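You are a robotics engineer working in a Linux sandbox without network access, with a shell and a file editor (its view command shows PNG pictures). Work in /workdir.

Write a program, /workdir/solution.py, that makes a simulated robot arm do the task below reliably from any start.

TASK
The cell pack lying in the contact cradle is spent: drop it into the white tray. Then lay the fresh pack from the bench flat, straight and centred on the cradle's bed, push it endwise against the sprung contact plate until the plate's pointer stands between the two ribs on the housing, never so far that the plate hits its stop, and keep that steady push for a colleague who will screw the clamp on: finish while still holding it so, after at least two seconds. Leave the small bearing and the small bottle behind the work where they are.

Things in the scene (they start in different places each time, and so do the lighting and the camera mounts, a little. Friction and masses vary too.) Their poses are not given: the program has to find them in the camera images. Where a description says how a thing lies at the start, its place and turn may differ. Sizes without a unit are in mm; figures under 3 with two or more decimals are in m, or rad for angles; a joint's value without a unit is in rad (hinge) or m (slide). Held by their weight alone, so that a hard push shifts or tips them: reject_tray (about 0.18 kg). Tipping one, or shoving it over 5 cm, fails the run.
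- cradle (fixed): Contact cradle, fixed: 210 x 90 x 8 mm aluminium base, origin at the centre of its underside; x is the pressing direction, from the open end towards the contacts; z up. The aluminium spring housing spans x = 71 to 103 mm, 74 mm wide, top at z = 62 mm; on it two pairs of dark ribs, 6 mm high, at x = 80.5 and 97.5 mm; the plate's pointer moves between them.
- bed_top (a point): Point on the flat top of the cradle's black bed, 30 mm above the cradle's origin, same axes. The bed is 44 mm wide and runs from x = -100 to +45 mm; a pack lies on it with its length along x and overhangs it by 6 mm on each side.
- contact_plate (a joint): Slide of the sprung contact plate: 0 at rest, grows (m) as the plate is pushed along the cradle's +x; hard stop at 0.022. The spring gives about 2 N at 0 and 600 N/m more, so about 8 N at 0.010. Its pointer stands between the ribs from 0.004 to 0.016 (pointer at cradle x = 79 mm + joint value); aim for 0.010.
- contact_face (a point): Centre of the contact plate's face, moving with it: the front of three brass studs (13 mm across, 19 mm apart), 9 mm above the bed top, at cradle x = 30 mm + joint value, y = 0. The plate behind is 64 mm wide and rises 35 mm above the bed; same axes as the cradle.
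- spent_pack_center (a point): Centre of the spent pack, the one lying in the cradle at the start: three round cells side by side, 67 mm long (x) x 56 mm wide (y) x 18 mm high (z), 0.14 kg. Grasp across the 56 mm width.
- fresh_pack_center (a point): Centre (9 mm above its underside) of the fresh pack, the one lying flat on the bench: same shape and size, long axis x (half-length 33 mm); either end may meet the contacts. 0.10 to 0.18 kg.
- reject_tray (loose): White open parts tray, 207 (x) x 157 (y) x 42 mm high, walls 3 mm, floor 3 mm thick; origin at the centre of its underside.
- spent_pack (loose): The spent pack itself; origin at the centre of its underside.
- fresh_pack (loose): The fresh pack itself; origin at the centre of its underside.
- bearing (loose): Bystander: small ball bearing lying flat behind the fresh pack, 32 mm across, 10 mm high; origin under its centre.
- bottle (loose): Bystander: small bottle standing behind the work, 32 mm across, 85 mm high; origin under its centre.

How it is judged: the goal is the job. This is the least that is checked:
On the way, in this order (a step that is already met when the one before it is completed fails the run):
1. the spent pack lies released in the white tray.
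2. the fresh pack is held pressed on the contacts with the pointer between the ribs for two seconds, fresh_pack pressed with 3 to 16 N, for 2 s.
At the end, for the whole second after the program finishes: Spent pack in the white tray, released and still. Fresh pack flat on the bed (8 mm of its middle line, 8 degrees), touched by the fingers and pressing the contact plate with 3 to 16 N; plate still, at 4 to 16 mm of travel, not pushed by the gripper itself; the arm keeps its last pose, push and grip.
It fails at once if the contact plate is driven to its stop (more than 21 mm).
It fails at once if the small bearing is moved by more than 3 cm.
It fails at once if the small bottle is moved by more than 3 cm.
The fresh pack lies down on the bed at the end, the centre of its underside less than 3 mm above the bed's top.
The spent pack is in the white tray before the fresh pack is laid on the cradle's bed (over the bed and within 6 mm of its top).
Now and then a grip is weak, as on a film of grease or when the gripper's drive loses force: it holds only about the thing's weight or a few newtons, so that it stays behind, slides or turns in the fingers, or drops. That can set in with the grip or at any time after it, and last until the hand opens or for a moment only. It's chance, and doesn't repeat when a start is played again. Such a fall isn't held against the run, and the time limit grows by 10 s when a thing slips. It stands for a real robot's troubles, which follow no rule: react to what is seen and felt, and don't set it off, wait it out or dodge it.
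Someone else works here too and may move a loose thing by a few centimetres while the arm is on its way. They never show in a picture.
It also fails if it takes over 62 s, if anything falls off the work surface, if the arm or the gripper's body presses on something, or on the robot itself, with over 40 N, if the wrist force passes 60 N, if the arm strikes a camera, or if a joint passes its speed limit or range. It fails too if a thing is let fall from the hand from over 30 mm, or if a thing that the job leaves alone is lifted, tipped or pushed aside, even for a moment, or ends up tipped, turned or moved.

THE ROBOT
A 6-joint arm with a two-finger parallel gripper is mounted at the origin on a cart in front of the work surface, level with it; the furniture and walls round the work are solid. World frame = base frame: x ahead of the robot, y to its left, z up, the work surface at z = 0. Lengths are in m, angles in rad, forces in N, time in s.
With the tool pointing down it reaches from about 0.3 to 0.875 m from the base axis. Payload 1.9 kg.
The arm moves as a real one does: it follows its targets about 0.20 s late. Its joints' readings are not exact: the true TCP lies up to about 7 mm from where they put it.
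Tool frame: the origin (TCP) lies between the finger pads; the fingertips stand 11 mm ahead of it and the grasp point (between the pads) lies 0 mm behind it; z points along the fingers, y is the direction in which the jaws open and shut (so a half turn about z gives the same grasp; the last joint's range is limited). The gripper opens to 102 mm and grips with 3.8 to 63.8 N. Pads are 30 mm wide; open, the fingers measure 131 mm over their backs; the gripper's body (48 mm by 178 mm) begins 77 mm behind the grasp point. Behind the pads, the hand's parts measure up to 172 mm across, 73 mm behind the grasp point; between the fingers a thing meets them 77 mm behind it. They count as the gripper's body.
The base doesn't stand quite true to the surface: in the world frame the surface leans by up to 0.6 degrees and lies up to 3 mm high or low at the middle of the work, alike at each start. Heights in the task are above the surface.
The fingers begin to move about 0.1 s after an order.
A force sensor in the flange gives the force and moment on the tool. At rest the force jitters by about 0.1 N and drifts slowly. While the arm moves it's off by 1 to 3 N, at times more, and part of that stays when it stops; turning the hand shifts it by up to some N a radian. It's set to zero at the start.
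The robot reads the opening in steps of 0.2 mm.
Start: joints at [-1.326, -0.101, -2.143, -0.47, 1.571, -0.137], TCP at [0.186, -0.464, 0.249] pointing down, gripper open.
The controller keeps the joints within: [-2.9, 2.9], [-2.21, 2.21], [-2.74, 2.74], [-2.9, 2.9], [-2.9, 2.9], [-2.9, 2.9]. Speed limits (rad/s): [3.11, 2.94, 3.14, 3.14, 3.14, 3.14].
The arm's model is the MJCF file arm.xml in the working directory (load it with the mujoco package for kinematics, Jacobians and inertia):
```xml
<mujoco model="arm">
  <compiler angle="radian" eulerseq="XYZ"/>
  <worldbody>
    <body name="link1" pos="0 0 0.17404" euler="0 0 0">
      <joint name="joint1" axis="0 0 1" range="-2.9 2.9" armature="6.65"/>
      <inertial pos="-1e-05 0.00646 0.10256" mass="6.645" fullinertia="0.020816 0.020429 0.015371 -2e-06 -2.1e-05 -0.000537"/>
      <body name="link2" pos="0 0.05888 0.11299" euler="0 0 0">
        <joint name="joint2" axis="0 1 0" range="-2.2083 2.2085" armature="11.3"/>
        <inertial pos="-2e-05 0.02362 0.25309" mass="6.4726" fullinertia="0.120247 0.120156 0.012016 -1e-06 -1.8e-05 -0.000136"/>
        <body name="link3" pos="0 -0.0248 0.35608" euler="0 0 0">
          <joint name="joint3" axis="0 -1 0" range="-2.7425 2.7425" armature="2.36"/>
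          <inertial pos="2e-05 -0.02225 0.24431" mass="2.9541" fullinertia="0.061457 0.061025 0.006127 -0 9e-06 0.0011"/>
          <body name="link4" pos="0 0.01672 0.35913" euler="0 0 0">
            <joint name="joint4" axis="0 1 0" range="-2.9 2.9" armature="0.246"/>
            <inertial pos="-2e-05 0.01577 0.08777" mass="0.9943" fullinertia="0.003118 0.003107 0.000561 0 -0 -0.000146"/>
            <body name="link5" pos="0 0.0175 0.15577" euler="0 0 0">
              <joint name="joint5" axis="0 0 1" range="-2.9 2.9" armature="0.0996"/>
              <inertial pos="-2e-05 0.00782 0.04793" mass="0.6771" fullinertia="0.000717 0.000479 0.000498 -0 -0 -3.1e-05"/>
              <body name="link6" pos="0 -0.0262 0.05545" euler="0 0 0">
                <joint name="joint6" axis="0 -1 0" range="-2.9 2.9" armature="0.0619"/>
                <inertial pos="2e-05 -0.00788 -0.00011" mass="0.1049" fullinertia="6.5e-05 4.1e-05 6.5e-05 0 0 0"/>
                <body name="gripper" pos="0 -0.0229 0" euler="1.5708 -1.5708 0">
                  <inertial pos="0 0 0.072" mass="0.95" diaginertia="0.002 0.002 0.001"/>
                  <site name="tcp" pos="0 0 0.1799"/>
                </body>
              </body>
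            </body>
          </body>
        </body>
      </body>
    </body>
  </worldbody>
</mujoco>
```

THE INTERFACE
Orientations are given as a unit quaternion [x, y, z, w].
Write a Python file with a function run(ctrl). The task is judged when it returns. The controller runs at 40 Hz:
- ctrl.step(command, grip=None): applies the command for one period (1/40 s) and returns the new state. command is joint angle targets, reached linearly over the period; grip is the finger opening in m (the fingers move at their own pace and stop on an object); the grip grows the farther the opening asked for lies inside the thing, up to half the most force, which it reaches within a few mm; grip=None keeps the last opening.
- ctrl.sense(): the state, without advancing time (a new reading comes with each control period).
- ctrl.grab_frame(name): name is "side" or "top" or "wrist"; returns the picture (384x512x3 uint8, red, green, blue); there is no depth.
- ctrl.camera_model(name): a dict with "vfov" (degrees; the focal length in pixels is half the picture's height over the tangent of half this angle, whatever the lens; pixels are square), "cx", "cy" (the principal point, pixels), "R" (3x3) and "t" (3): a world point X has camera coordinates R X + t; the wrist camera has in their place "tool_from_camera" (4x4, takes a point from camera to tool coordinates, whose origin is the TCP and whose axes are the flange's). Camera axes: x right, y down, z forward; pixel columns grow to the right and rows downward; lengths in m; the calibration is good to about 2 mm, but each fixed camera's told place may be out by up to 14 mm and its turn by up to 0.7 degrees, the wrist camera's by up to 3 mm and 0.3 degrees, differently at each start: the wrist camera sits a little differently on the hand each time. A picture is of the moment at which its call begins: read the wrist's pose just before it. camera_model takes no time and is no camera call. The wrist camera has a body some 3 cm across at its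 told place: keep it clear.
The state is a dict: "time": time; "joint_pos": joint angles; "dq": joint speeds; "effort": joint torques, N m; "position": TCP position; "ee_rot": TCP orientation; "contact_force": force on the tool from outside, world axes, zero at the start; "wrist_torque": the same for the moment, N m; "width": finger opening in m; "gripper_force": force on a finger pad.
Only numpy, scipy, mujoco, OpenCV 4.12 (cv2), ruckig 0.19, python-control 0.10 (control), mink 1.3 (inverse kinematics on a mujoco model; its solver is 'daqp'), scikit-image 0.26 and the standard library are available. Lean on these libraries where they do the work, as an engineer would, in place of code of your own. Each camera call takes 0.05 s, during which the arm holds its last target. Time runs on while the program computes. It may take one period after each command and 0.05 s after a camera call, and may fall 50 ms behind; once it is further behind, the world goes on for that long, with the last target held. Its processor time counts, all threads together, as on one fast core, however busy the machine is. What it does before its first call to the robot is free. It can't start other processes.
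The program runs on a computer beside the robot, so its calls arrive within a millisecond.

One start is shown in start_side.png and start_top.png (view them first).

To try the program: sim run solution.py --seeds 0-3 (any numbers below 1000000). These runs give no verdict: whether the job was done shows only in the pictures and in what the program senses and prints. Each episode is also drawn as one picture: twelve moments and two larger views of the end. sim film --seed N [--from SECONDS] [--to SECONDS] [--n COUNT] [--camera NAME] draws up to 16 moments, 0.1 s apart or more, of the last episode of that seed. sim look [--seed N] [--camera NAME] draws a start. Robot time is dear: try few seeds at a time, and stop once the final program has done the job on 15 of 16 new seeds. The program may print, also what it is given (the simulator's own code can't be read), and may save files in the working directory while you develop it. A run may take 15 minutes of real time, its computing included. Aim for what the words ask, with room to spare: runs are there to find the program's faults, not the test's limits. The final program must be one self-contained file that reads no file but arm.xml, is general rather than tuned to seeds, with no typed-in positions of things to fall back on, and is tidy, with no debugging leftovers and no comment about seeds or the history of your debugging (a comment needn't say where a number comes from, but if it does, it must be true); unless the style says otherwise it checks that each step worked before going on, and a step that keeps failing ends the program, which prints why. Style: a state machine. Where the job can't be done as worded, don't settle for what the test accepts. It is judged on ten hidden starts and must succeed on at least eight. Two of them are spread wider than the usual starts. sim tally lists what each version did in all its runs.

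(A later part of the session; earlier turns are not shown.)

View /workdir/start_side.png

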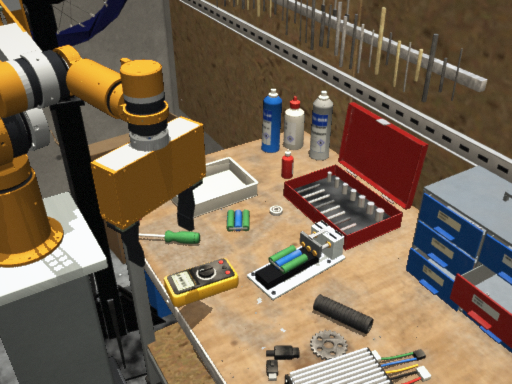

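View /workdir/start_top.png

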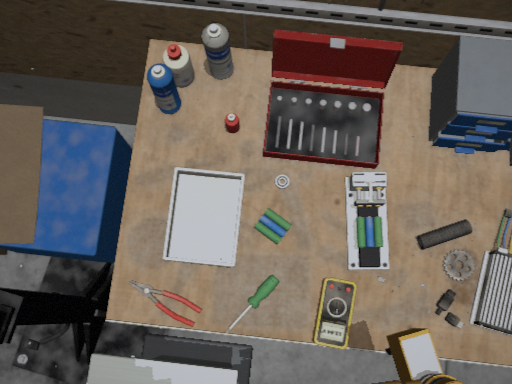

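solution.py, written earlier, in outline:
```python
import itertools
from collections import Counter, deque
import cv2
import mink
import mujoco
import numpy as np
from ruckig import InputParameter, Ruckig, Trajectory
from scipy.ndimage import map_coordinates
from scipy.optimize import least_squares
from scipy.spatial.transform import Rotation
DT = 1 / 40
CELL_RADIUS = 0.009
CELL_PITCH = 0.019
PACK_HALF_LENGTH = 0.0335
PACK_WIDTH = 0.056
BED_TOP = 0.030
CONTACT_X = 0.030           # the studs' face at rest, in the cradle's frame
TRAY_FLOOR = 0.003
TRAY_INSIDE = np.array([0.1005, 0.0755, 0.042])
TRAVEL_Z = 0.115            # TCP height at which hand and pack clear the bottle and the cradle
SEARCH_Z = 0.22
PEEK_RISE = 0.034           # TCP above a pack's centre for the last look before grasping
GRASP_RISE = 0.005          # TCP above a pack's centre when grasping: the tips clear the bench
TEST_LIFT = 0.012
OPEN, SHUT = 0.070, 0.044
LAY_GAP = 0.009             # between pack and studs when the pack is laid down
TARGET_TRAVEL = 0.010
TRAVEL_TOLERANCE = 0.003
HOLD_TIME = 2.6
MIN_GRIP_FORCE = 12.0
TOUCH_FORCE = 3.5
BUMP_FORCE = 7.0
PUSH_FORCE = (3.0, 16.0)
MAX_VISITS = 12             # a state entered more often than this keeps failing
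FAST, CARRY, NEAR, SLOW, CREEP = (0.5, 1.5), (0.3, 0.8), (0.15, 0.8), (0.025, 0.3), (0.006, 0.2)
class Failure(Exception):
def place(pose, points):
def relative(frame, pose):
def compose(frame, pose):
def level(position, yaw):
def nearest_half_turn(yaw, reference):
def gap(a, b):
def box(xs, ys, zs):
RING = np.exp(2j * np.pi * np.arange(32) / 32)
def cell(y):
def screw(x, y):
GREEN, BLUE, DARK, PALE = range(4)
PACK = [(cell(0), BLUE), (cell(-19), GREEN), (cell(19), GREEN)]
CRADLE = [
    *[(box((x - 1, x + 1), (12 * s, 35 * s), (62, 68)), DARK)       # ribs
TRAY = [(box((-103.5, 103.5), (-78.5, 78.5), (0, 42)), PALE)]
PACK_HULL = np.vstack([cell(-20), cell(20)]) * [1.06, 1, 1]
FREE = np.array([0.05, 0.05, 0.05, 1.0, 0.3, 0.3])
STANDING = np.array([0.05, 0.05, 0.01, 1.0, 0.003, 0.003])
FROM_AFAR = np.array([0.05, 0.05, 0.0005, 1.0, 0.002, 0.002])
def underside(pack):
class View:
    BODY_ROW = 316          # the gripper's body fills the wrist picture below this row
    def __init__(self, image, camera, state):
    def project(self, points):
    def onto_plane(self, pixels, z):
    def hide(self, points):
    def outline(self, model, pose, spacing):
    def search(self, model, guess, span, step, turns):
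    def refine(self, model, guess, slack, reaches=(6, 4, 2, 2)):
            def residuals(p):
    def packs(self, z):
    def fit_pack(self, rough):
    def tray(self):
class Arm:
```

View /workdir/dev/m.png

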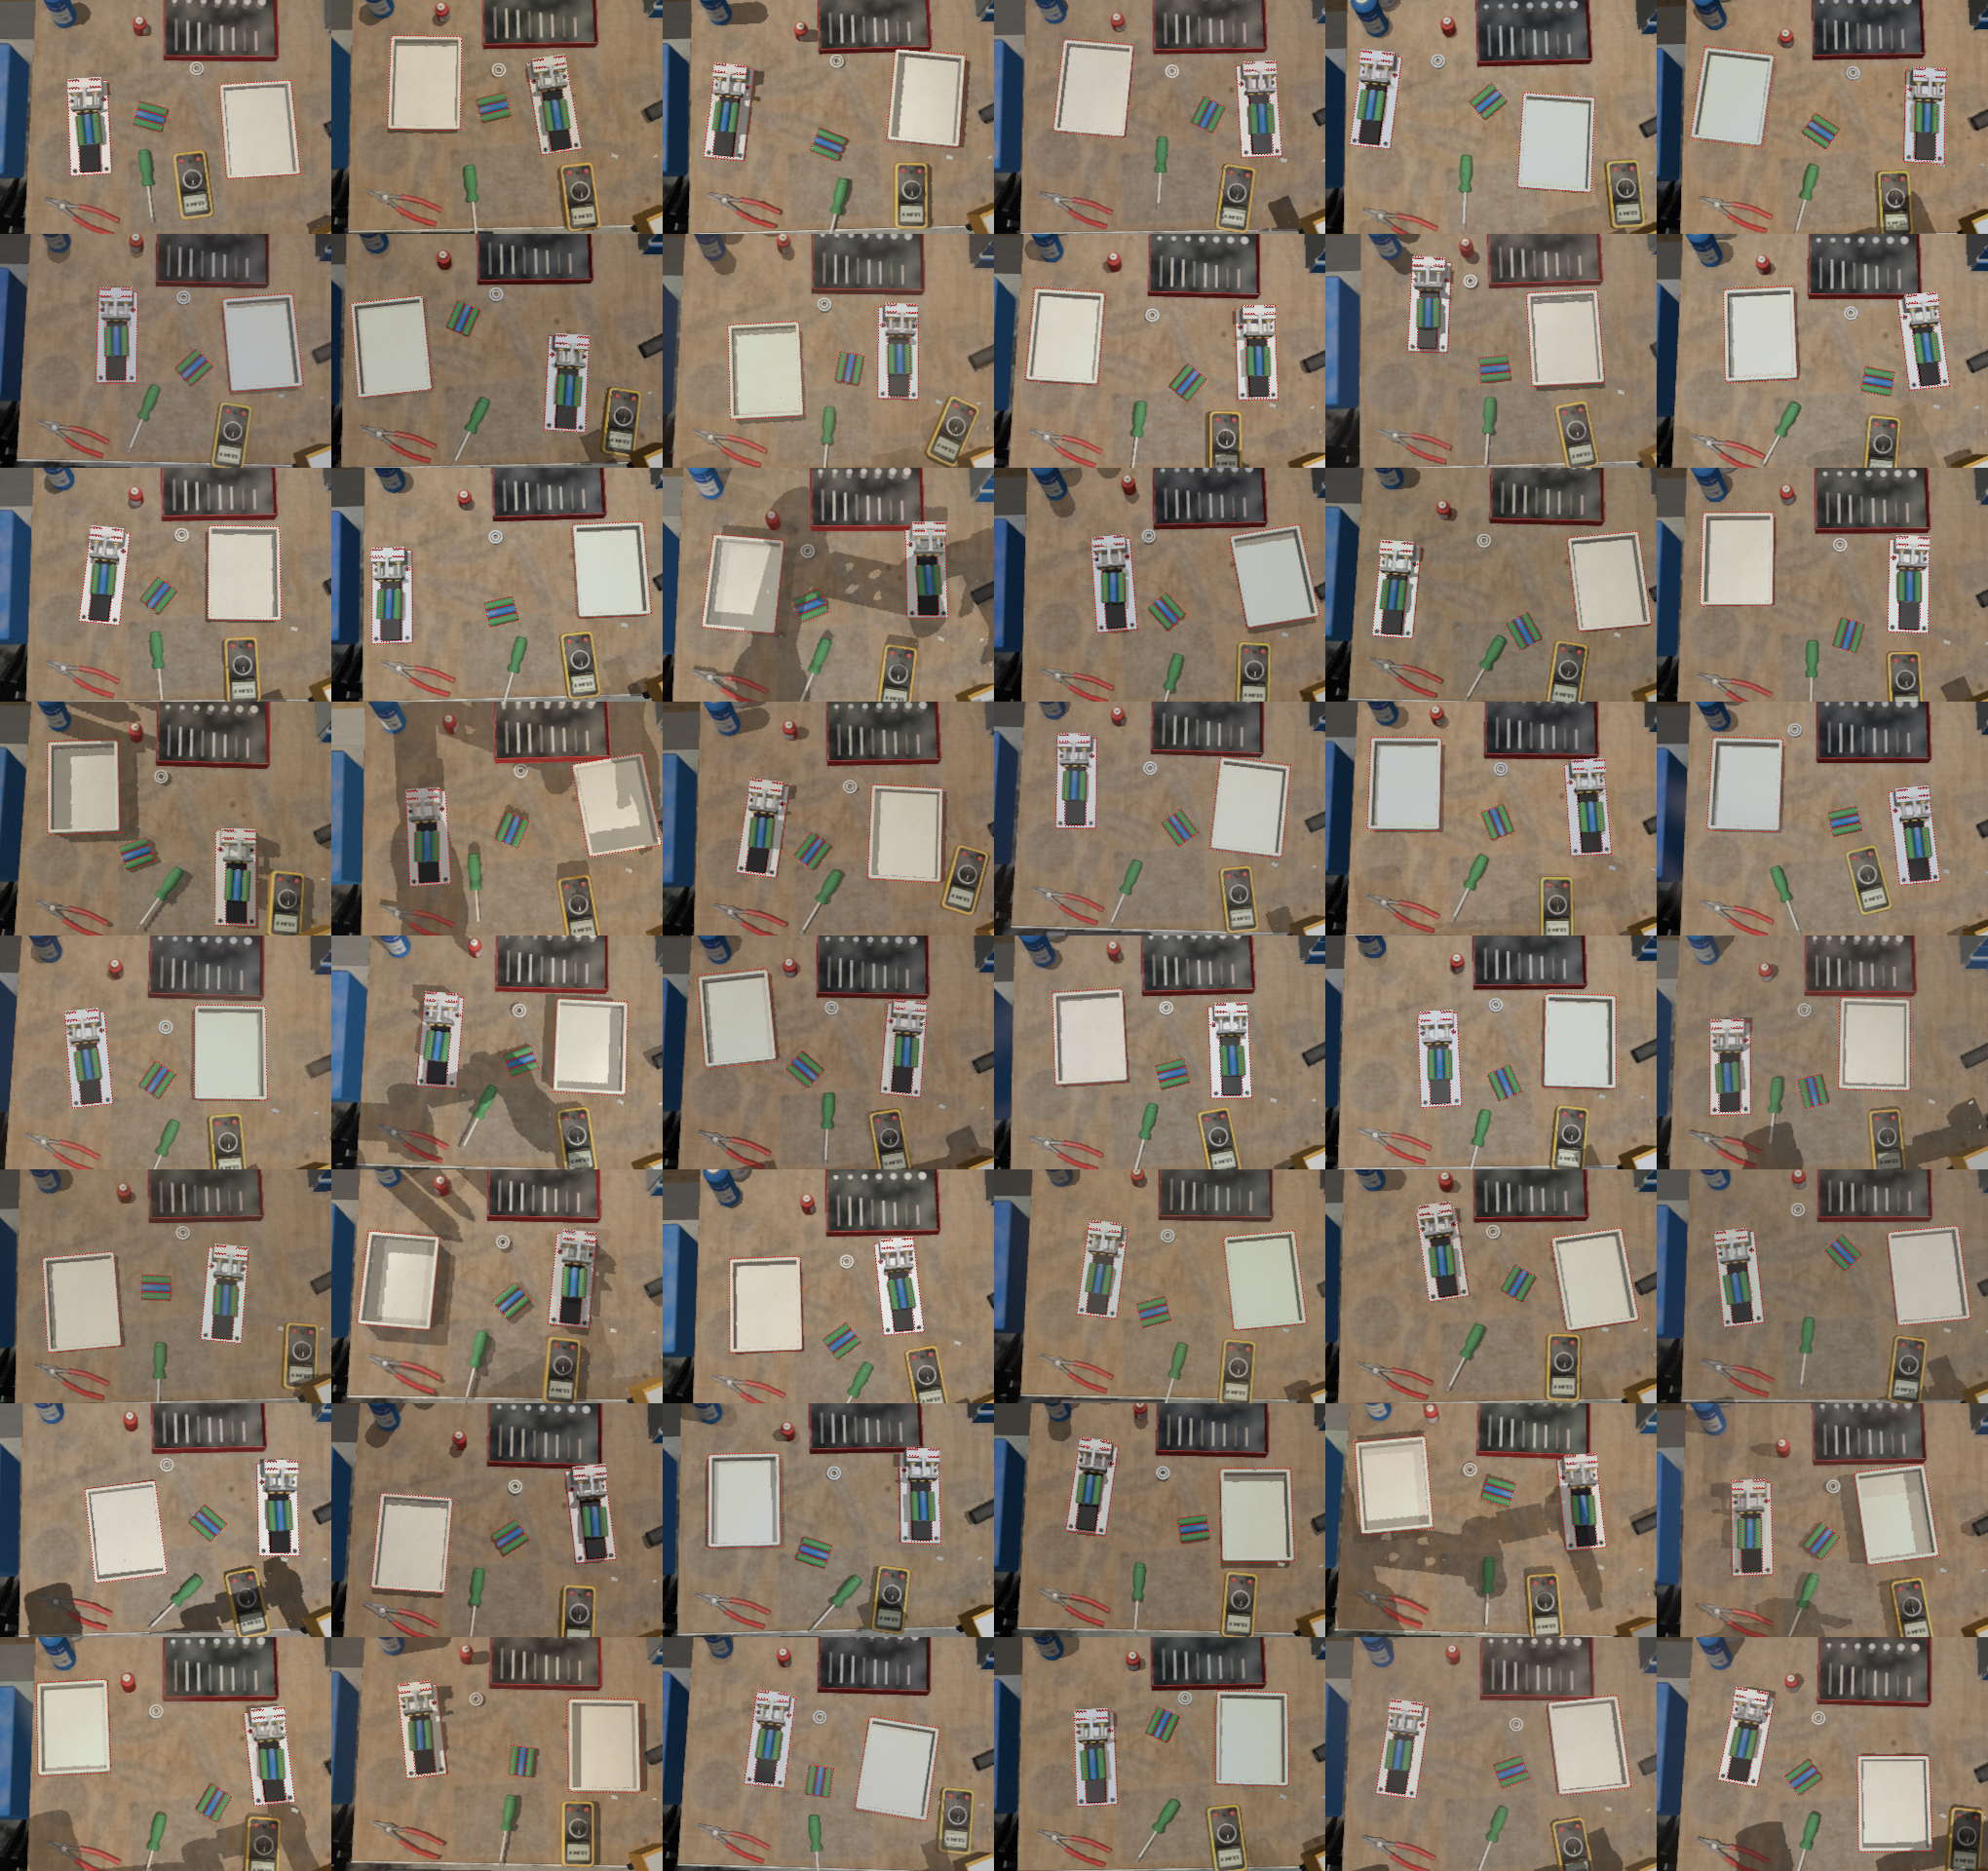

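```bash
cd /workdir; cat > dev/show.py <<'E'
import sys,pickle,glob
import numpy as np
np.set_printoptions(precision=1,suppress=True,linewidth=200)
fs=sorted(glob.glob('dev/rec/r_*'))
n=int(sys.argv[1])
for f in fs[-n:]:
    fr,log,ev=pickle.load(open(f,'rb')); print(f); print('\n'.join(ev))
E
sim run dev/run.py --seeds 0-1; python dev/show.py 2
```

```text
seed 0: stopped at 62.00 s: out of time (62.0 s, 1.69 s of it while the program computed)
  peaks (forces smoothed over 0.04 s; joint_speed as a share of its limit): {'wrist_N': 23.96, 'joint_speed': 0.6}
  printed:
    29.5 s, fresh pack: shifted in the fingers -> let_go
    39.4 s, fresh pack: not lying true on the bed -> let_go
    49.2 s, fresh pack: not lying true on the bed -> let_go
    59.1 s, fresh pack: not lying true on the bed -> let_go
    /workdir/dev/rec/r_1799223763664.pkl
seed 1: ran (15.29 s, 1.57 s of it while the program computed)
  peaks (forces smoothed over 0.04 s; joint_speed as a share of its limit): {'wrist_N': 2.14, 'joint_speed': 0.26}
  printed:
    9.9 s, spent pack: tray not recognised -> carry_to_tray
    10.5 s, spent pack: tray not recognised -> carry_to_tray
    10.8 s, spent pack: tray not recognised -> carry_to_tray
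    11.2 s, spent pack: tray not recognised -> carry_to_tray
    11.5 s, spent pack: tray not recognised -> carry_to_tray
    11.8 s, spent pack: tray not recognised -> carry_to_tray
    12.2 s, spent pack: tray not recognised -> carry_to_tray
    12.5 s, spent pack: tray not recognised -> carry_to_tray
    12.8 s, spent pack: tray not recognised -> carry_to_tray
    13.2 s, spent pack: tray not recognised -> carry_to_tray
    13.5 s, spent pack: tray not recognised -> carry_to_tray
    13.8 s, spent pack: tray not recognised -> carry_to_tray
    Stopped: carry_to_tray keeps failing (tray not recognised)
    /workdir/dev/rec/r_1799223731055.pkl
seed 0 drawn, picture: /workdir/pics/film_5_0.png
seed 1 drawn, picture: /workdir/pics/film_5_1.png
2 run
dev/rec/r_1799223731055.pkl
0.0 survey pack [ 455.7 -302.3   39.     6.3    0.     0. ] hand  w 102.0 gf 0 cr [ 480.8 -300.2   -0.     7.8   -0.    -0. ] tray [535.2 -15.4  -0.   -1.7  -0.   -0. ]
2.5 measure_cradle pack [ 464.7 -322.5   37.5    6.3    0.1    0. ] hand  w 70.0 gf 0 cr [ 493.1 -319.5    3.8    7.5   -0.    -0.2] tray [547.6 -34.6   3.8  -1.7  -0.   -0. ]
3.3 sight pack [ 464.8 -322.    37.8    6.2    1.7   -0. ] hand  w 70.0 gf 0
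4.5 approach pack [ 465.  -322.    39.4    6.3    0.9   -0.3] hand  w 70.0 gf 0
6.1 grasp pack [ 462.3 -322.3   39.9    6.3    0.3   -1. ] hand  w 70.0 gf 0
6.5 grip pack [ 462.5 -321.7   40.6    6.2    1.1   -0.7] hand [-2.4  0.5 -3.7 -0.1  1.1 -0.7] w 54.8 gf 32
7.2 test_lift pack [ 465.8 -321.8   52.5    6.3    0.6   -0.8] hand [ 0.4  0.5 -3.9 -0.   0.6 -0.8] w 54.8 gf 32
9.9 carry_to_tray pack [544.8 -35.5 110.9  -1.7   0.1  -0.4] hand [-2.2  0.4 -4.1  0.   0.1 -0.4] w 54.8 gf 32 cr [ 493.1 -319.5    3.8    7.5   -0.    -0.2] tray [547.6 -34.6   3.8  -1.7  -0.   -0. ]
10.5 carry_to_tray pack [546.9 -34.6 110.8  -1.7  -0.2  -0.5] hand [-2.3  0.4 -4.2  0.1 -0.2 -0.5] w 54.8 gf 32 cr [ 493.1 -319.5    3.8    7.5   -0.    -0.2] tray [547.6 -34.6   3.8  -1.7  -0.   -0. ]
10.8 carry_to_tray pack [547.4 -34.6 110.8  -1.8   0.6  -0.6] hand [-2.3  0.4 -4.2 -0.   0.6 -0.6] w 54.8 gf 32 cr [ 493.1 -319.5    3.8    7.5   -0.    -0.2] tray [547.6 -34.6   3.8  -1.7  -0.   -0. ]
11.2 carry_to_tray pack [547.5 -34.6 110.9  -1.7  -0.1  -0.2] hand [-2.3  0.5 -4.1  0.1 -0.1 -0.2] w 54.8 gf 32 cr [ 493.1 -319.5    3.8    7.5   -0.    -0.2] tray [547.6 -34.6   3.8  -1.7  -0.   -0. ]
11.5 carry_to_tray pack [547.4 -34.6 110.8  -1.7   0.4  -0.6] hand [-2.5  0.4 -4.2  0.   0.4 -0.6] w 54.8 gf 32 cr [ 493.1 -319.5    3.8    7.5   -0.    -0.2] tray [547.6 -34.6   3.8  -1.7  -0.   -0. ]
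11.8 carry_to_tray pack [547.6 -34.6 110.9  -1.8   0.6  -0.7] hand [-2.3  0.4 -4.1 -0.   0.6 -0.7] w 54.8 gf 32 cr [ 493.1 -319.5    3.8    7.5   -0.    -0.2] tray [547.6 -34.6   3.8  -1.7  -0.   -0. ]
12.2 carry_to_tray pack [547.7 -34.6 110.9  -1.7   0.3  -0.6] hand [-2.3  0.5 -4.1  0.   0.3 -0.6] w 54.8 gf 32 cr [ 493.1 -319.5    3.8    7.5   -0.    -0.2] tray [547.6 -34.6   3.8  -1.7  -0.   -0. ]
12.5 carry_to_tray pack [547.7 -34.7 110.8  -1.7   0.4  -0.8] hand [-2.3  0.4 -4.2  0.   0.4 -0.8] w 54.8 gf 32 cr [ 493.1 -319.5    3.8    7.5   -0.    -0.2] tray [547.6 -34.6   3.8  -1.7  -0.   -0. ]
12.8 carry_to_tray pack [547.8 -34.6 110.9  -1.7   0.6  -0.8] hand [-2.3  0.4 -4.1 -0.   0.6 -0.8] w 54.8 gf 32 cr [ 493.1 -319.5    3.8    7.5   -0.    -0.2] tray [547.6 -34.6   3.8  -1.7  -0.   -0. ]
13.2 carry_to_tray pack [547.7 -34.6 110.8  -1.7   0.4  -0.9] hand [-2.3  0.4 -4.2  0.   0.4 -0.9] w 54.8 gf 32 cr [ 493.1 -319.5    3.8    7.5   -0.    -0.2] tray [547.6 -34.6   3.8  -1.7  -0.   -0. ]
13.5 carry_to_tray pack [547.3 -34.6 110.7  -1.7   0.4  -0.9] hand [-2.6  0.4 -4.2  0.   0.4 -0.9] w 54.8 gf 32 cr [ 493.1 -319.5    3.8    7.5   -0.    -0.2] tray [547.6 -34.6   3.8  -1.7  -0.   -0. ]
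13.8 carry_to_tray pack [547.5 -34.6 111.   -1.7   0.3  -0.4] hand [-2.3  0.4 -4.   0.   0.3 -0.4] w 54.8 gf 32 cr [ 493.1 -319.5    3.8    7.5   -0.    -0.2] tray [547.6 -34.6   3.8  -1.7  -0.   -0. ]
dev/rec/r_1799223763664.pkl
0.0 survey pack [470.1   1.8  39.    6.7   0.    0. ] hand  w 102.0 gf 0 cr [478.3   5.6   0.    3.5   0.   -0. ] tray [ 471.  -374.3    0.     3.4    0.    -0. ]
2.7 measure_cradle pack [460.2  -1.4  36.7   7.1   0.8   1.2] hand  w 70.0 gf 0 cr [471.4   3.    2.7   3.9  -0.1   0.2] tray [ 464.  -376.8    2.7    3.4    0.    -0. ]
3.6 sight pack [460.6  -1.5  37.5   7.1   0.9   0.9] hand  w 70.0 gf 0
4.7 approach pack [460.7  -1.8  38.6   7.1   1.    0.5] hand  w 70.0 gf 0
6.5 grasp pack [460.7  -2.   38.7   7.2  -0.3  -0.3] hand  w 70.0 gf 0
6.9 grip pack [461.3  -4.3  39.2   7.4   0.5  -0.4] hand [ 0.2 -2.5 -4.4  0.3  0.5 -0.4] w 54.8 gf 32
7.6 test_lift pack [461.6  -4.3  50.9   7.4   0.2  -1.1] hand [ 0.2 -2.5 -4.5  0.3  0.2 -1.1] w 54.8 gf 32
10.5 carry_to_tray pack [ 464.5 -376.   111.     3.6   -0.4    0.1] hand [ 0.4 -2.5 -4.3  0.4 -0.4  0.1] w 54.8 gf 32 cr [471.4   3.    2.7   3.9  -0.1   0.2] tray [ 466.1 -376.1    3.1    3.8    0.5   -0.1]
15.5 put_in_tray pack [ 464.5 -376.    15.1    3.6   -0.4    0.1] hand [ 0.4 -2.5 -4.3  0.4 -0.4  0.1] w 70.0 gf 0
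15.5 check_tray pack [ 495.  -135.    11.7   74.5    0.     0. ] hand [ 0.4 -2.5 -4.3  0.4 -0.4  0.1] w 70.0 gf 0 cr [471.4   3.    2.7   3.9  -0.1   0.2] tray [ 466.4 -380.9    4.6    3.9    0.1   -0.1]
17.4 sight pack [ 499.2 -136.8    7.5   74.6    1.8    0.4] hand [ 0.4 -2.5 -4.3  0.4 -0.4  0.1] w 70.0 gf 0
18.8 approach pack [ 499.1 -136.6    9.4   74.7    1.2    0.2] hand [ 0.4 -2.5 -4.3  0.4 -0.4  0.1] w 70.0 gf 0
21.1 grasp pack [ 499.1 -136.5    9.8   74.8    0.3   -0.1] hand [ 0.4 -2.5 -4.3  0.4 -0.4  0.1] w 70.0 gf 0
21.5 grip pack [ 501.8 -137.1    9.7   75.     0.1   -0. ] hand [ 0.2 -2.5 -6.9  0.3  0.1 -0. ] w 54.8 gf 32
22.2 test_lift pack [ 501.8 -137.1   21.5   75.     0.    -0.1] hand [ 0.2 -2.5 -6.9  0.3  0.  -0.1] w 54.8 gf 32
24.8 carry_to_cradle pack [458.6   1.6 107.6   4.    0.2  -1.5] hand [ 0.1 -2.5 -7.1  0.3  0.2 -1.5] w 54.8 gf 32 off [-9.  -0.1 65.   0.2  0.3 -1.7]
26.1 align pack [456.3   1.8  49.    3.7   0.4  -0.9] hand [-2.8 -2.5 -7.1  0.3  0.4 -0.9] w 54.8 gf 32 off [-11.4   0.4   7.2  -0.1   0.5  -1.2]
26.6 align pack [460.7   1.7  47.2   3.8   0.2  -0.7] hand [-0.  -2.5 -7.3  0.3  0.2 -0.7] w 54.8 gf 32 off [-6.9  0.5  5.3 -0.1  0.2 -1.5]
27.2 align pack [459.    1.9  46.9   4.    0.2  -0.6] hand [-0.  -2.5 -7.2  0.3  0.2 -0.6] w 54.8 gf 32 off [-8.6  0.8  4.9  0.1  0.2 -1.4]
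29.5 lay pack [456.4   0.9  39.2   3.9   0.   -0.5] hand [-2.8 -2.5 -7.   0.3  0.  -0.5] w 54.8 gf 32 off [-11.3  -0.1  -2.9  -0.    0.   -1.4]
31.0 let_go pack [458.9   1.3  38.5   3.8   0.8   0.5] hand [-2.8 -2.5 -7.   0.3  0.  -0.5] w 70.0 gf 0
31.5 approach pack [458.9   1.3  38.6   3.8   0.8   0.4] hand [-2.8 -2.5 -7.   0.3  0.  -0.5] w 70.0 gf 0
33.2 grasp pack [458.9   1.1  38.7   3.9  -0.5  -0.3] hand [-2.8 -2.5 -7.   0.3  0.  -0.5] w 70.0 gf 0
33.6 grip pack [459.3  -1.3  38.9   4.1   0.   -0.8] hand [ 0.2 -2.5 -4.7  0.3  0.  -0.8] w 54.8 gf 32
34.3 test_lift pack [459.6  -1.3  50.7   4.1   0.1  -0.6] hand [ 0.2 -2.5 -4.6  0.3  0.1 -0.6] w 54.8 gf 32
35.6 carry_to_cradle pack [458.4   0.9 109.6   3.9   0.2  -1.5] hand [ 0.3 -2.5 -4.6  0.3  0.2 -1.5] w 54.8 gf 32 off [-9.4 -0.5 67.   0.1  0.2 -1.9]
36.9 align pack [459.2   1.8  49.1   3.8   0.   -0.5] hand [ 0.2 -2.5 -4.6  0.3  0.  -0.5] w 54.8 gf 32 off [-8.5  0.4  6.9 -0.  -0.  -0.9]
39.4 lay pack [459.3   1.8  39.    3.8   0.   -0.8] hand [ 0.2 -2.5 -4.7  0.3  0.  -0.8] w 54.8 gf 32 off [-8.3  0.3 -3.3 -0.  -0.  -1.3]
40.9 let_go pack [458.9   2.   38.5   3.8   0.8   0.4] hand [ 0.2 -2.5 -4.7  0.3  0.  -0.8] w 70.0 gf 0
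41.3 approach pack [459.    2.   38.5   3.7   1.1   0.5] hand [ 0.2 -2.5 -4.7  0.3  0.  -0.8] w 70.0 gf 0
43.1 grasp pack [459.    1.8  38.8   3.9  -0.4  -0.4] hand [ 0.2 -2.5 -4.7  0.3  0.  -0.8] w 70.0 gf 0
43.4 grip pack [459.3  -0.5  38.9   4.   -0.1  -0.9] hand [ 0.1 -2.5 -4.6  0.3 -0.1 -0.9] w 54.8 gf 32
44.2 test_lift pack [459.6  -0.5  50.7   4.   -0.3  -0.7] hand [ 0.1 -2.5 -4.6  0.3 -0.3 -0.7] w 54.8 gf 32
45.4 carry_to_cradle pack [458.3   1.2 109.8   3.8  -0.   -1.5] hand [ 0.2 -2.5 -4.4  0.3 -0.  -1.5] w 54.8 gf 32 off [-9.5 -0.1 67.3 -0.  -0.1 -1.9]
46.8 align pack [459.1   1.8  48.8   3.8  -0.1  -0.6] hand [ 0.1 -2.5 -4.5  0.3 -0.1 -0.6] w 54.8 gf 32 off [-8.5  0.3  6.8 -0.  -0.1 -1.1]
49.2 lay pack [459.2   1.8  38.9   3.9  -0.2  -0.8] hand [ 0.2 -2.5 -4.6  0.3 -0.2 -0.8] w 54.8 gf 32 off [-8.4  0.3 -3.3  0.  -0.3 -1.2]
50.7 let_go pack [458.9   2.   38.7   3.7   0.9   0.5] hand [ 0.2 -2.5 -4.6  0.3 -0.2 -0.8] w 70.0 gf 0
51.1 approach pack [458.9   2.   38.5   3.8   1.    0.4] hand [ 0.2 -2.5 -4.6  0.3 -0.2 -0.8] w 70.0 gf 0
52.9 grasp pack [458.9   1.8  38.7   3.9  -0.4  -0.4] hand [ 0.2 -2.5 -4.6  0.3 -0.2 -0.8] w 70.0 gf 0
53.2 grip pack [459.3  -0.6  38.9   4.1  -0.   -0.7] hand [ 0.2 -2.5 -4.6  0.3 -0.  -0.7] w 54.8 gf 32
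54.0 test_lift pack [459.6  -0.6  50.7   4.1  -0.   -0.8] hand [ 0.2 -2.5 -4.6  0.3 -0.  -0.8] w 54.8 gf 32
55.2 carry_to_cradle pack [458.3   1.1 109.6   3.9  -0.1  -1.4] hand [ 0.3 -2.5 -4.5  0.3 -0.1 -1.4] w 54.8 gf 32 off [-9.5 -0.3 66.8  0.1 -0.2 -1.8]
56.6 align pack [459.1   1.9  49.2   3.8  -0.3  -0.7] hand [ 0.2 -2.5 -4.6  0.3 -0.3 -0.7] w 54.8 gf 32 off [-8.5  0.4  6.9 -0.  -0.4 -1.1]
59.1 lay pack [459.2   1.9  38.9   3.8  -0.2  -0.7] hand [ 0.2 -2.5 -4.6  0.3 -0.2 -0.7] w 54.8 gf 32 off [-8.4  0.4 -3.3 -0.  -0.4 -1.2]
60.6 let_go pack [458.8   2.1  38.5   3.7   0.8   0.4] hand [ 0.2 -2.5 -4.6  0.3 -0.2 -0.7] w 70.0 gf 0
61.0 approach pack [458.9   2.1  38.5   3.7   0.9   0.5] hand [ 0.2 -2.5 -4.6  0.3 -0.2 -0.7] w 70.0 gf 0
```

```bash
cd /workdir; cat > dev/t4.py <<'E'
import sys,pickle,glob,time; sys.path.insert(0,'.')
from solution import *
np.set_printoptions(precision=2,suppress=True,linewidth=200); U=np.array([1e3]*3+[57.3]*3)
fs=sorted(glob.glob('dev/rec/r_*'))
fr1,_,_=pickle.load(open(fs[0],'rb')); fr0,log,_=pickle.load(open(fs[1],'rb'))
g=lambda fr,t,k=0:[f for f in fr if f[0]==t][k]
a=g(fr1,'carry_to_tray');b=g(fr0,'carry_to_tray')
def pale(f):
    v=View(f[4],f[2],f[3]); return cv2.cvtColor(np.nan_to_num((v.cues[3]+2)*100).clip(0,255).astype(np.uint8),cv2.COLOR_GRAY2BGR)
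top=np.hstack([a[4][...,::-1],pale(a),b[4][...,::-1]])
z=lambda f:cv2.resize(f[4][140:340,230:358,::-1],None,fx=4,fy=4,interpolation=cv2.INTER_CUBIC)
cv2.imwrite('dev/m.png',np.vstack([top,np.hstack([z(g(fr1,'grip')),z(g(fr0,'lay')),z(g(fr0,'grip',1))])]))
for n,t,gr,s in log:
    if (n=='lay' and s['time']<30) or (n=='grasp' and 19.5<s['time']<21.2): print(n,round(s['time'],3),round(t[2]*1e3,2),round(s['position'][2]*1e3,2),s['contact_force'])
E
python dev/t4.py
```

View /workdir/dev/m.png

```text
grasp 19.525 30.79 35.11 [ -5.42 -10.18   0.25]
grasp 19.55 30.16 34.52 [-5.54 -9.71 -0.09]
grasp 19.575 29.54 33.91 [-5.06 -9.56  0.47]
grasp 19.6 28.91 33.32 [-5.16 -9.27  0.04]
grasp 19.625 28.29 32.72 [-5.46 -9.18  0.34]
grasp 19.65 27.66 32.11 [-5.75 -9.24  0.74]
grasp 19.675 27.04 31.52 [-6.03 -9.63  0.06]
grasp 19.7 26.41 30.92 [ -5.68 -10.07  -0.05]
grasp 19.725 25.79 30.32 [-6.07 -9.76  0.61]
grasp 19.75 25.16 29.72 [-6.18 -9.97  0.33]
grasp 19.775 24.54 29.11 [-5.88 -9.83  0.36]
grasp 19.8 23.91 28.5 [-5.91 -9.41  0.27]
grasp 19.825 23.29 27.88 [ -6.19 -10.15  -0.09]
grasp 19.85 22.66 27.27 [ -6.22 -10.19  -0.25]
grasp 19.875 22.04 26.65 [ -6.56 -10.2   -0.27]
grasp 19.9 21.41 26.03 [-6.51 -9.97  0.29]
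grasp 19.925 20.79 25.41 [ -5.8  -10.07   0.64]
grasp 19.95 20.16 24.8 [ -6.15 -10.35   0.56]
grasp 19.975 19.54 24.18 [ -5.84 -10.32   0.35]
grasp 20.0 18.91 23.55 [-5.54 -9.52  0.25]
grasp 20.025 18.29 22.93 [-5.76 -9.71  0.33]
grasp 20.05 17.66 22.3 [-6.06 -9.89 -0.17]
grasp 20.075 17.04 21.68 [-5.35 -9.3   0.01]
grasp 20.1 16.41 21.06 [ -5.64 -10.13   0.26]
grasp 20.125 15.82 20.44 [-5.87 -9.94  0.48]
grasp 20.15 15.3 19.82 [ -5.44 -10.28   0.64]
grasp 20.175 14.88 19.21 [ -5.39 -10.1    0.83]
grasp 20.2 14.6 18.58 [ -5.66 -10.13   0.5 ]
grasp 20.225 14.45 17.95 [-6.37 -9.88 -0.03]
grasp 20.25 14.38 17.35 [-5.89 -9.94 -0.1 ]
grasp 20.275 14.37 16.77 [ -5.57 -10.57  -0.19]
grasp 20.3 14.37 16.25 [-5.81 -9.79  0.43]
grasp 20.325 14.37 15.77 [-5.4  -9.83 -0.03]
grasp 20.35 14.37 15.37 [ -5.91 -10.13   0.04]
grasp 20.375 14.37 15.08 [ -5.81 -10.4    0.44]
grasp 20.4 14.37 15.0 [-19.47  -5.35  16.64]
grasp 20.425 14.37 14.97 [-24.41  -3.57  20.09]
grasp 20.45 14.97 14.96 [-23.37  -3.62  19.42]
grasp 20.475 14.97 14.98 [-21.94  -4.03  17.39]
grasp 20.5 14.97 14.97 [-21.27  -4.23  16.74]
grasp 20.525 14.97 14.98 [-21.22  -4.23  16.75]
grasp 20.55 14.97 14.98 [-21.42  -4.33  16.41]
grasp 20.575 14.97 14.97 [-21.01  -4.36  16.49]
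grasp 20.6 14.97 14.98 [-21.07  -4.45  16.58]
grasp 20.625 14.97 14.97 [-21.28  -4.01  16.41]
grasp 20.65 14.97 14.97 [-21.2   -4.16  16.62]
grasp 20.675 14.97 14.98 [-21.17  -4.35  16.39]
grasp 20.7 14.97 14.97 [-21.22  -4.2   16.42]
grasp 20.725 14.97 14.98 [-21.47  -4.1   16.49]
grasp 20.75 14.97 14.97 [-21.03  -4.38  16.63]
grasp 20.775 14.97 14.97 [-21.31  -4.4   16.35]
grasp 20.8 15.02 14.98 [-21.03  -4.41  16.45]
grasp 20.825 15.13 14.97 [-21.25  -4.61  16.56]
grasp 20.85 15.34 14.97 [-21.34  -4.44  16.66]
grasp 20.875 15.6 14.97 [-21.13  -4.54  16.6 ]
grasp 20.9 15.87 14.98 [-20.81  -4.42  15.88]
grasp 20.925 16.13 15.02 [-11.4   -8.     5.29]
grasp 20.95 16.32 15.08 [-6.12 -9.94  0.18]
grasp 20.975 16.43 15.15 [ -5.53 -10.39  -0.06]
grasp 21.0 16.46 15.25 [ -5.98 -10.07   0.19]
grasp 21.025 16.47 15.35 [-5.7  -9.77  0.19]
grasp 21.05 16.47 15.47 [ -5.84 -10.09   0.09]
grasp 21.075 16.47 15.6 [-5.35 -9.99 -0.15]
grasp 21.1 16.47 15.77 [-5.68 -9.83  0.3 ]
grasp 21.125 16.47 15.95 [-5.77 -9.9   0.08]
grasp 21.15 16.47 16.13 [-5.42 -9.74  0.05]
lay 27.317 54.48 54.42 [-6.11 -2.6  -2.01]
lay 27.342 54.48 54.43 [-5.97 -2.6  -1.67]
lay 27.367 54.48 54.44 [-6.01 -2.87 -2.04]
lay 27.392 54.48 54.42 [-6.23 -2.59 -2.14]
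lay 27.417 54.48 54.43 [-6.11 -2.7  -1.54]
lay 27.442 54.48 54.42 [-6.37 -2.54 -1.64]
lay 27.467 54.48 54.42 [-6.27 -2.64 -1.51]
lay 27.492 54.48 54.43 [-5.9  -2.44 -1.47]
lay 27.517 54.47 54.43 [-6.04 -2.36 -1.47]
lay 27.542 54.44 54.44 [-5.98 -2.71 -1.67]
lay 27.567 54.37 54.44 [-6.13 -2.81 -1.35]
lay 27.592 54.24 54.44 [-6.15 -2.46 -1.44]
lay 27.617 54.1 54.45 [-6.35 -2.4  -1.62]
lay 27.642 53.95 54.46 [-6.39 -2.64 -1.76]
lay 27.667 53.8 54.49 [-6.55 -2.65 -1.69]
lay 27.692 53.65 54.54 [-6.12 -2.66 -1.97]
lay 27.717 53.5 54.6 [-6.28 -2.53 -1.97]
lay 27.742 53.35 54.66 [-6.47 -2.9  -1.72]
lay 27.767 53.2 54.69 [-6.25 -2.57 -1.48]
lay 27.792 53.05 54.66 [-6.4  -2.7  -1.63]
lay 27.817 52.9 54.57 [-6.36 -2.78 -1.47]
lay 27.842 52.75 54.44 [-6.79 -2.74 -1.5 ]
lay 27.867 52.6 54.25 [-6.77 -3.1  -1.43]
lay 27.892 52.45 54.04 [-6.54 -2.8  -1.44]
lay 27.917 52.3 53.82 [-6.46 -2.96 -1.41]
lay 27.942 52.15 53.59 [-6.94 -3.19 -1.49]
lay 27.967 52.0 53.37 [-7.08 -3.22 -1.67]
lay 27.992 51.85 53.15 [-6.89 -2.84 -1.48]
lay 28.017 51.7 52.94 [-6.72 -2.56 -1.49]
lay 28.042 51.55 52.74 [-6.53 -2.94 -0.89]
lay 28.067 51.4 52.56 [-6.42 -3.02 -1.29]
lay 28.092 51.25 52.38 [-6.35 -2.72 -1.51]
lay 28.117 51.1 52.22 [-6.94 -2.7  -1.08]
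lay 28.142 50.95 52.05 [-6.44 -2.4  -1.56]
lay 28.167 50.8 51.89 [-6.33 -2.34 -1.17]
lay 28.192 50.65 51.74 [-6.93 -2.96 -1.19]
lay 28.217 50.5 51.59 [-7.04 -2.51 -1.4 ]
lay 28.242 50.35 51.44 [-6.88 -2.93 -1.63]
lay 28.267 50.2 51.29 [-6.94 -2.64 -1.78]
lay 28.292 50.05 51.12 [-6.77 -2.49 -1.07]
lay 28.317 49.9 50.97 [-6.88 -2.48 -1.38]
lay 28.342 49.75 50.82 [-6.61 -2.52 -0.99]
lay 28.367 49.6 50.66 [-6.74 -2.8  -0.97]
lay 28.392 49.45 50.51 [-6.45 -2.78 -1.22]
lay 28.417 49.3 50.35 [-6.97 -2.62 -0.69]
lay 28.442 49.15 50.21 [-6.6  -2.95 -1.16]
lay 28.467 49.0 50.04 [-6.32 -2.8  -1.24]
lay 28.492 48.85 49.88 [-6.3  -3.12 -1.31]
lay 28.517 48.7 49.73 [-6.59 -3.4  -1.14]
lay 28.542 48.55 49.58 [-6.1  -3.23 -1.39]
lay 28.567 48.4 49.43 [-6.18 -3.26 -1.3 ]
lay 28.592 48.25 49.27 [-6.36 -2.96 -1.55]
lay 28.617 48.1 49.1 [-6.27 -2.72 -1.4 ]
lay 28.642 47.95 48.95 [-6.36 -2.82 -1.23]
lay 28.667 47.8 48.79 [-5.9  -2.64 -1.48]
lay 28.692 47.65 48.64 [-6.29 -2.62 -1.17]
lay 28.717 47.5 48.49 [-5.98 -2.41 -1.13]
lay 28.742 47.35 48.34 [-6.65 -2.54 -1.08]
lay 28.767 47.2 48.17 [-6.42 -2.76 -1.12]
lay 28.792 47.05 48.02 [-6.37 -2.49 -1.05]
lay 28.817 46.9 47.87 [-6.46 -2.76 -1.59]
lay 28.842 46.75 47.7 [-6.57 -2.27 -1.47]
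lay 28.867 46.6 47.55 [-6.67 -2.24 -1.06]
lay 28.892 46.45 47.4 [-6.43 -2.8  -1.02]
lay 28.917 46.3 47.25 [-6.7  -2.91 -1.29]
lay 28.942 46.15 47.08 [-6.28 -2.57 -0.69]
lay 28.967 46.0 46.93 [-6.21 -2.59 -0.77]
lay 28.992 45.85 46.78 [-6.29 -2.96 -0.88]
lay 29.017 45.7 46.62 [-6.26 -2.58 -0.55]
lay 29.042 45.55 46.46 [-6.56 -2.74 -1.22]
lay 29.067 45.4 46.32 [-7.11 -3.21  0.22]
lay 29.092 45.25 46.25 [-7.35 -2.99  1.18]
lay 29.117 45.1 46.23 [-7.27 -2.95  2.12]
lay 29.142 44.95 46.21 [-7.56 -3.19  3.34]
lay 29.167 46.21 46.2 [-8.16 -3.26  4.31]
lay 29.192 46.21 46.18 [-9.   -3.14  6.04]
lay 29.217 46.21 46.17 [-8.96 -2.94  6.49]
lay 29.242 46.21 46.17 [-9.09 -2.79  6.28]
lay 29.267 46.21 46.19 [-8.7  -2.66  5.56]
lay 29.292 46.21 46.19 [-8.52 -2.96  5.29]
lay 29.317 46.21 46.18 [-8.71 -2.59  5.59]
lay 29.342 46.21 46.19 [-8.6  -2.46  4.83]
lay 29.367 46.21 46.21 [-8.13 -2.62  3.34]
lay 29.392 46.21 46.22 [-7.6  -2.44  1.18]
lay 29.417 46.21 46.23 [-6.27 -2.73  1.45]
lay 29.442 46.21 46.23 [-6.09 -2.76  0.51]
lay 29.467 46.21 46.23 [-5.94 -2.79  1.07]
```

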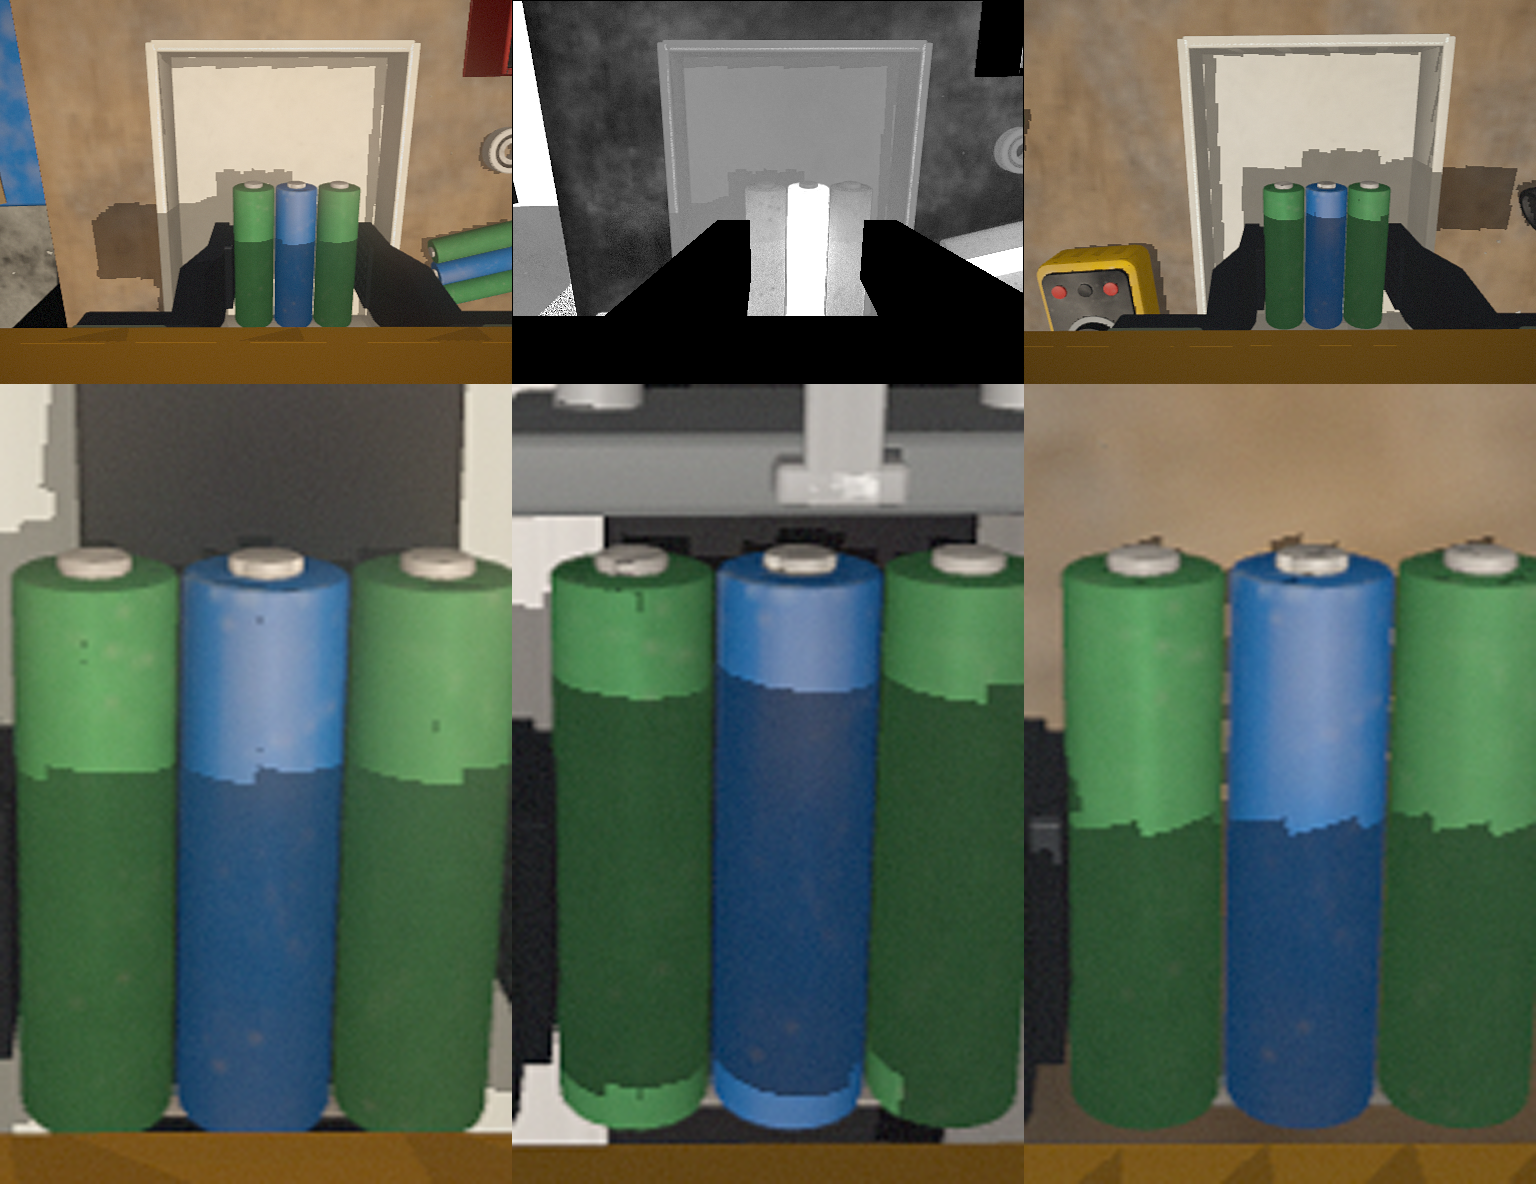

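```bash
cd /workdir; cat > dev/t5.py <<'E'
import sys,pickle,glob,time; sys.path.insert(0,'.')
import solution as S
from solution import *
np.set_printoptions(precision=2,suppress=True,linewidth=200); U=np.array([1e3]*3+[57.3]*3)
fs=sorted(glob.glob('dev/rec/r_*'))
fr1,_,_=pickle.load(open(fs[0],'rb'))
f=[f for f in fr1 if f[0]=='carry_to_tray'][0]
v=View(f[4],f[2],f[3]); v.hide(place(np.array([544.8,-35.5,110.9,-1.7,0,0])/U,PACK_HULL))
t=np.array([547.6,-34.6,3.8,-1.7,0,0])/U
g,sc=v.search(TRAY,t,0.07,0.005,np.radians(np.arange(-20,21,4))); print(g*U,sc)
for g in (g,t):
  p,q=v.refine(TRAY,g,STANDING,(10,6,3,2)); print(p*U,q)
ims=[]
for p in sorted(glob.glob('dev/p1_*')):
    fr,_=pickle.load(open(p,'rb')); ims.append(cv2.resize(fr[-2][4][160:310,220:360,::-1],None,fx=5,fy=5,interpolation=cv2.INTER_CUBIC))
cv2.imwrite('dev/m.png',np.hstack(ims))
E
python dev/t5.py
```

View /workdir/dev/m.png

```text
[547.6 -34.6   3.8  -1.7   0.    0. ] 0.4141811
[547.6 -34.6   3.8  -1.7   0.    0. ] 0.0
[547.6 -34.6   3.8  -1.7   0.    0. ] 0.0
```

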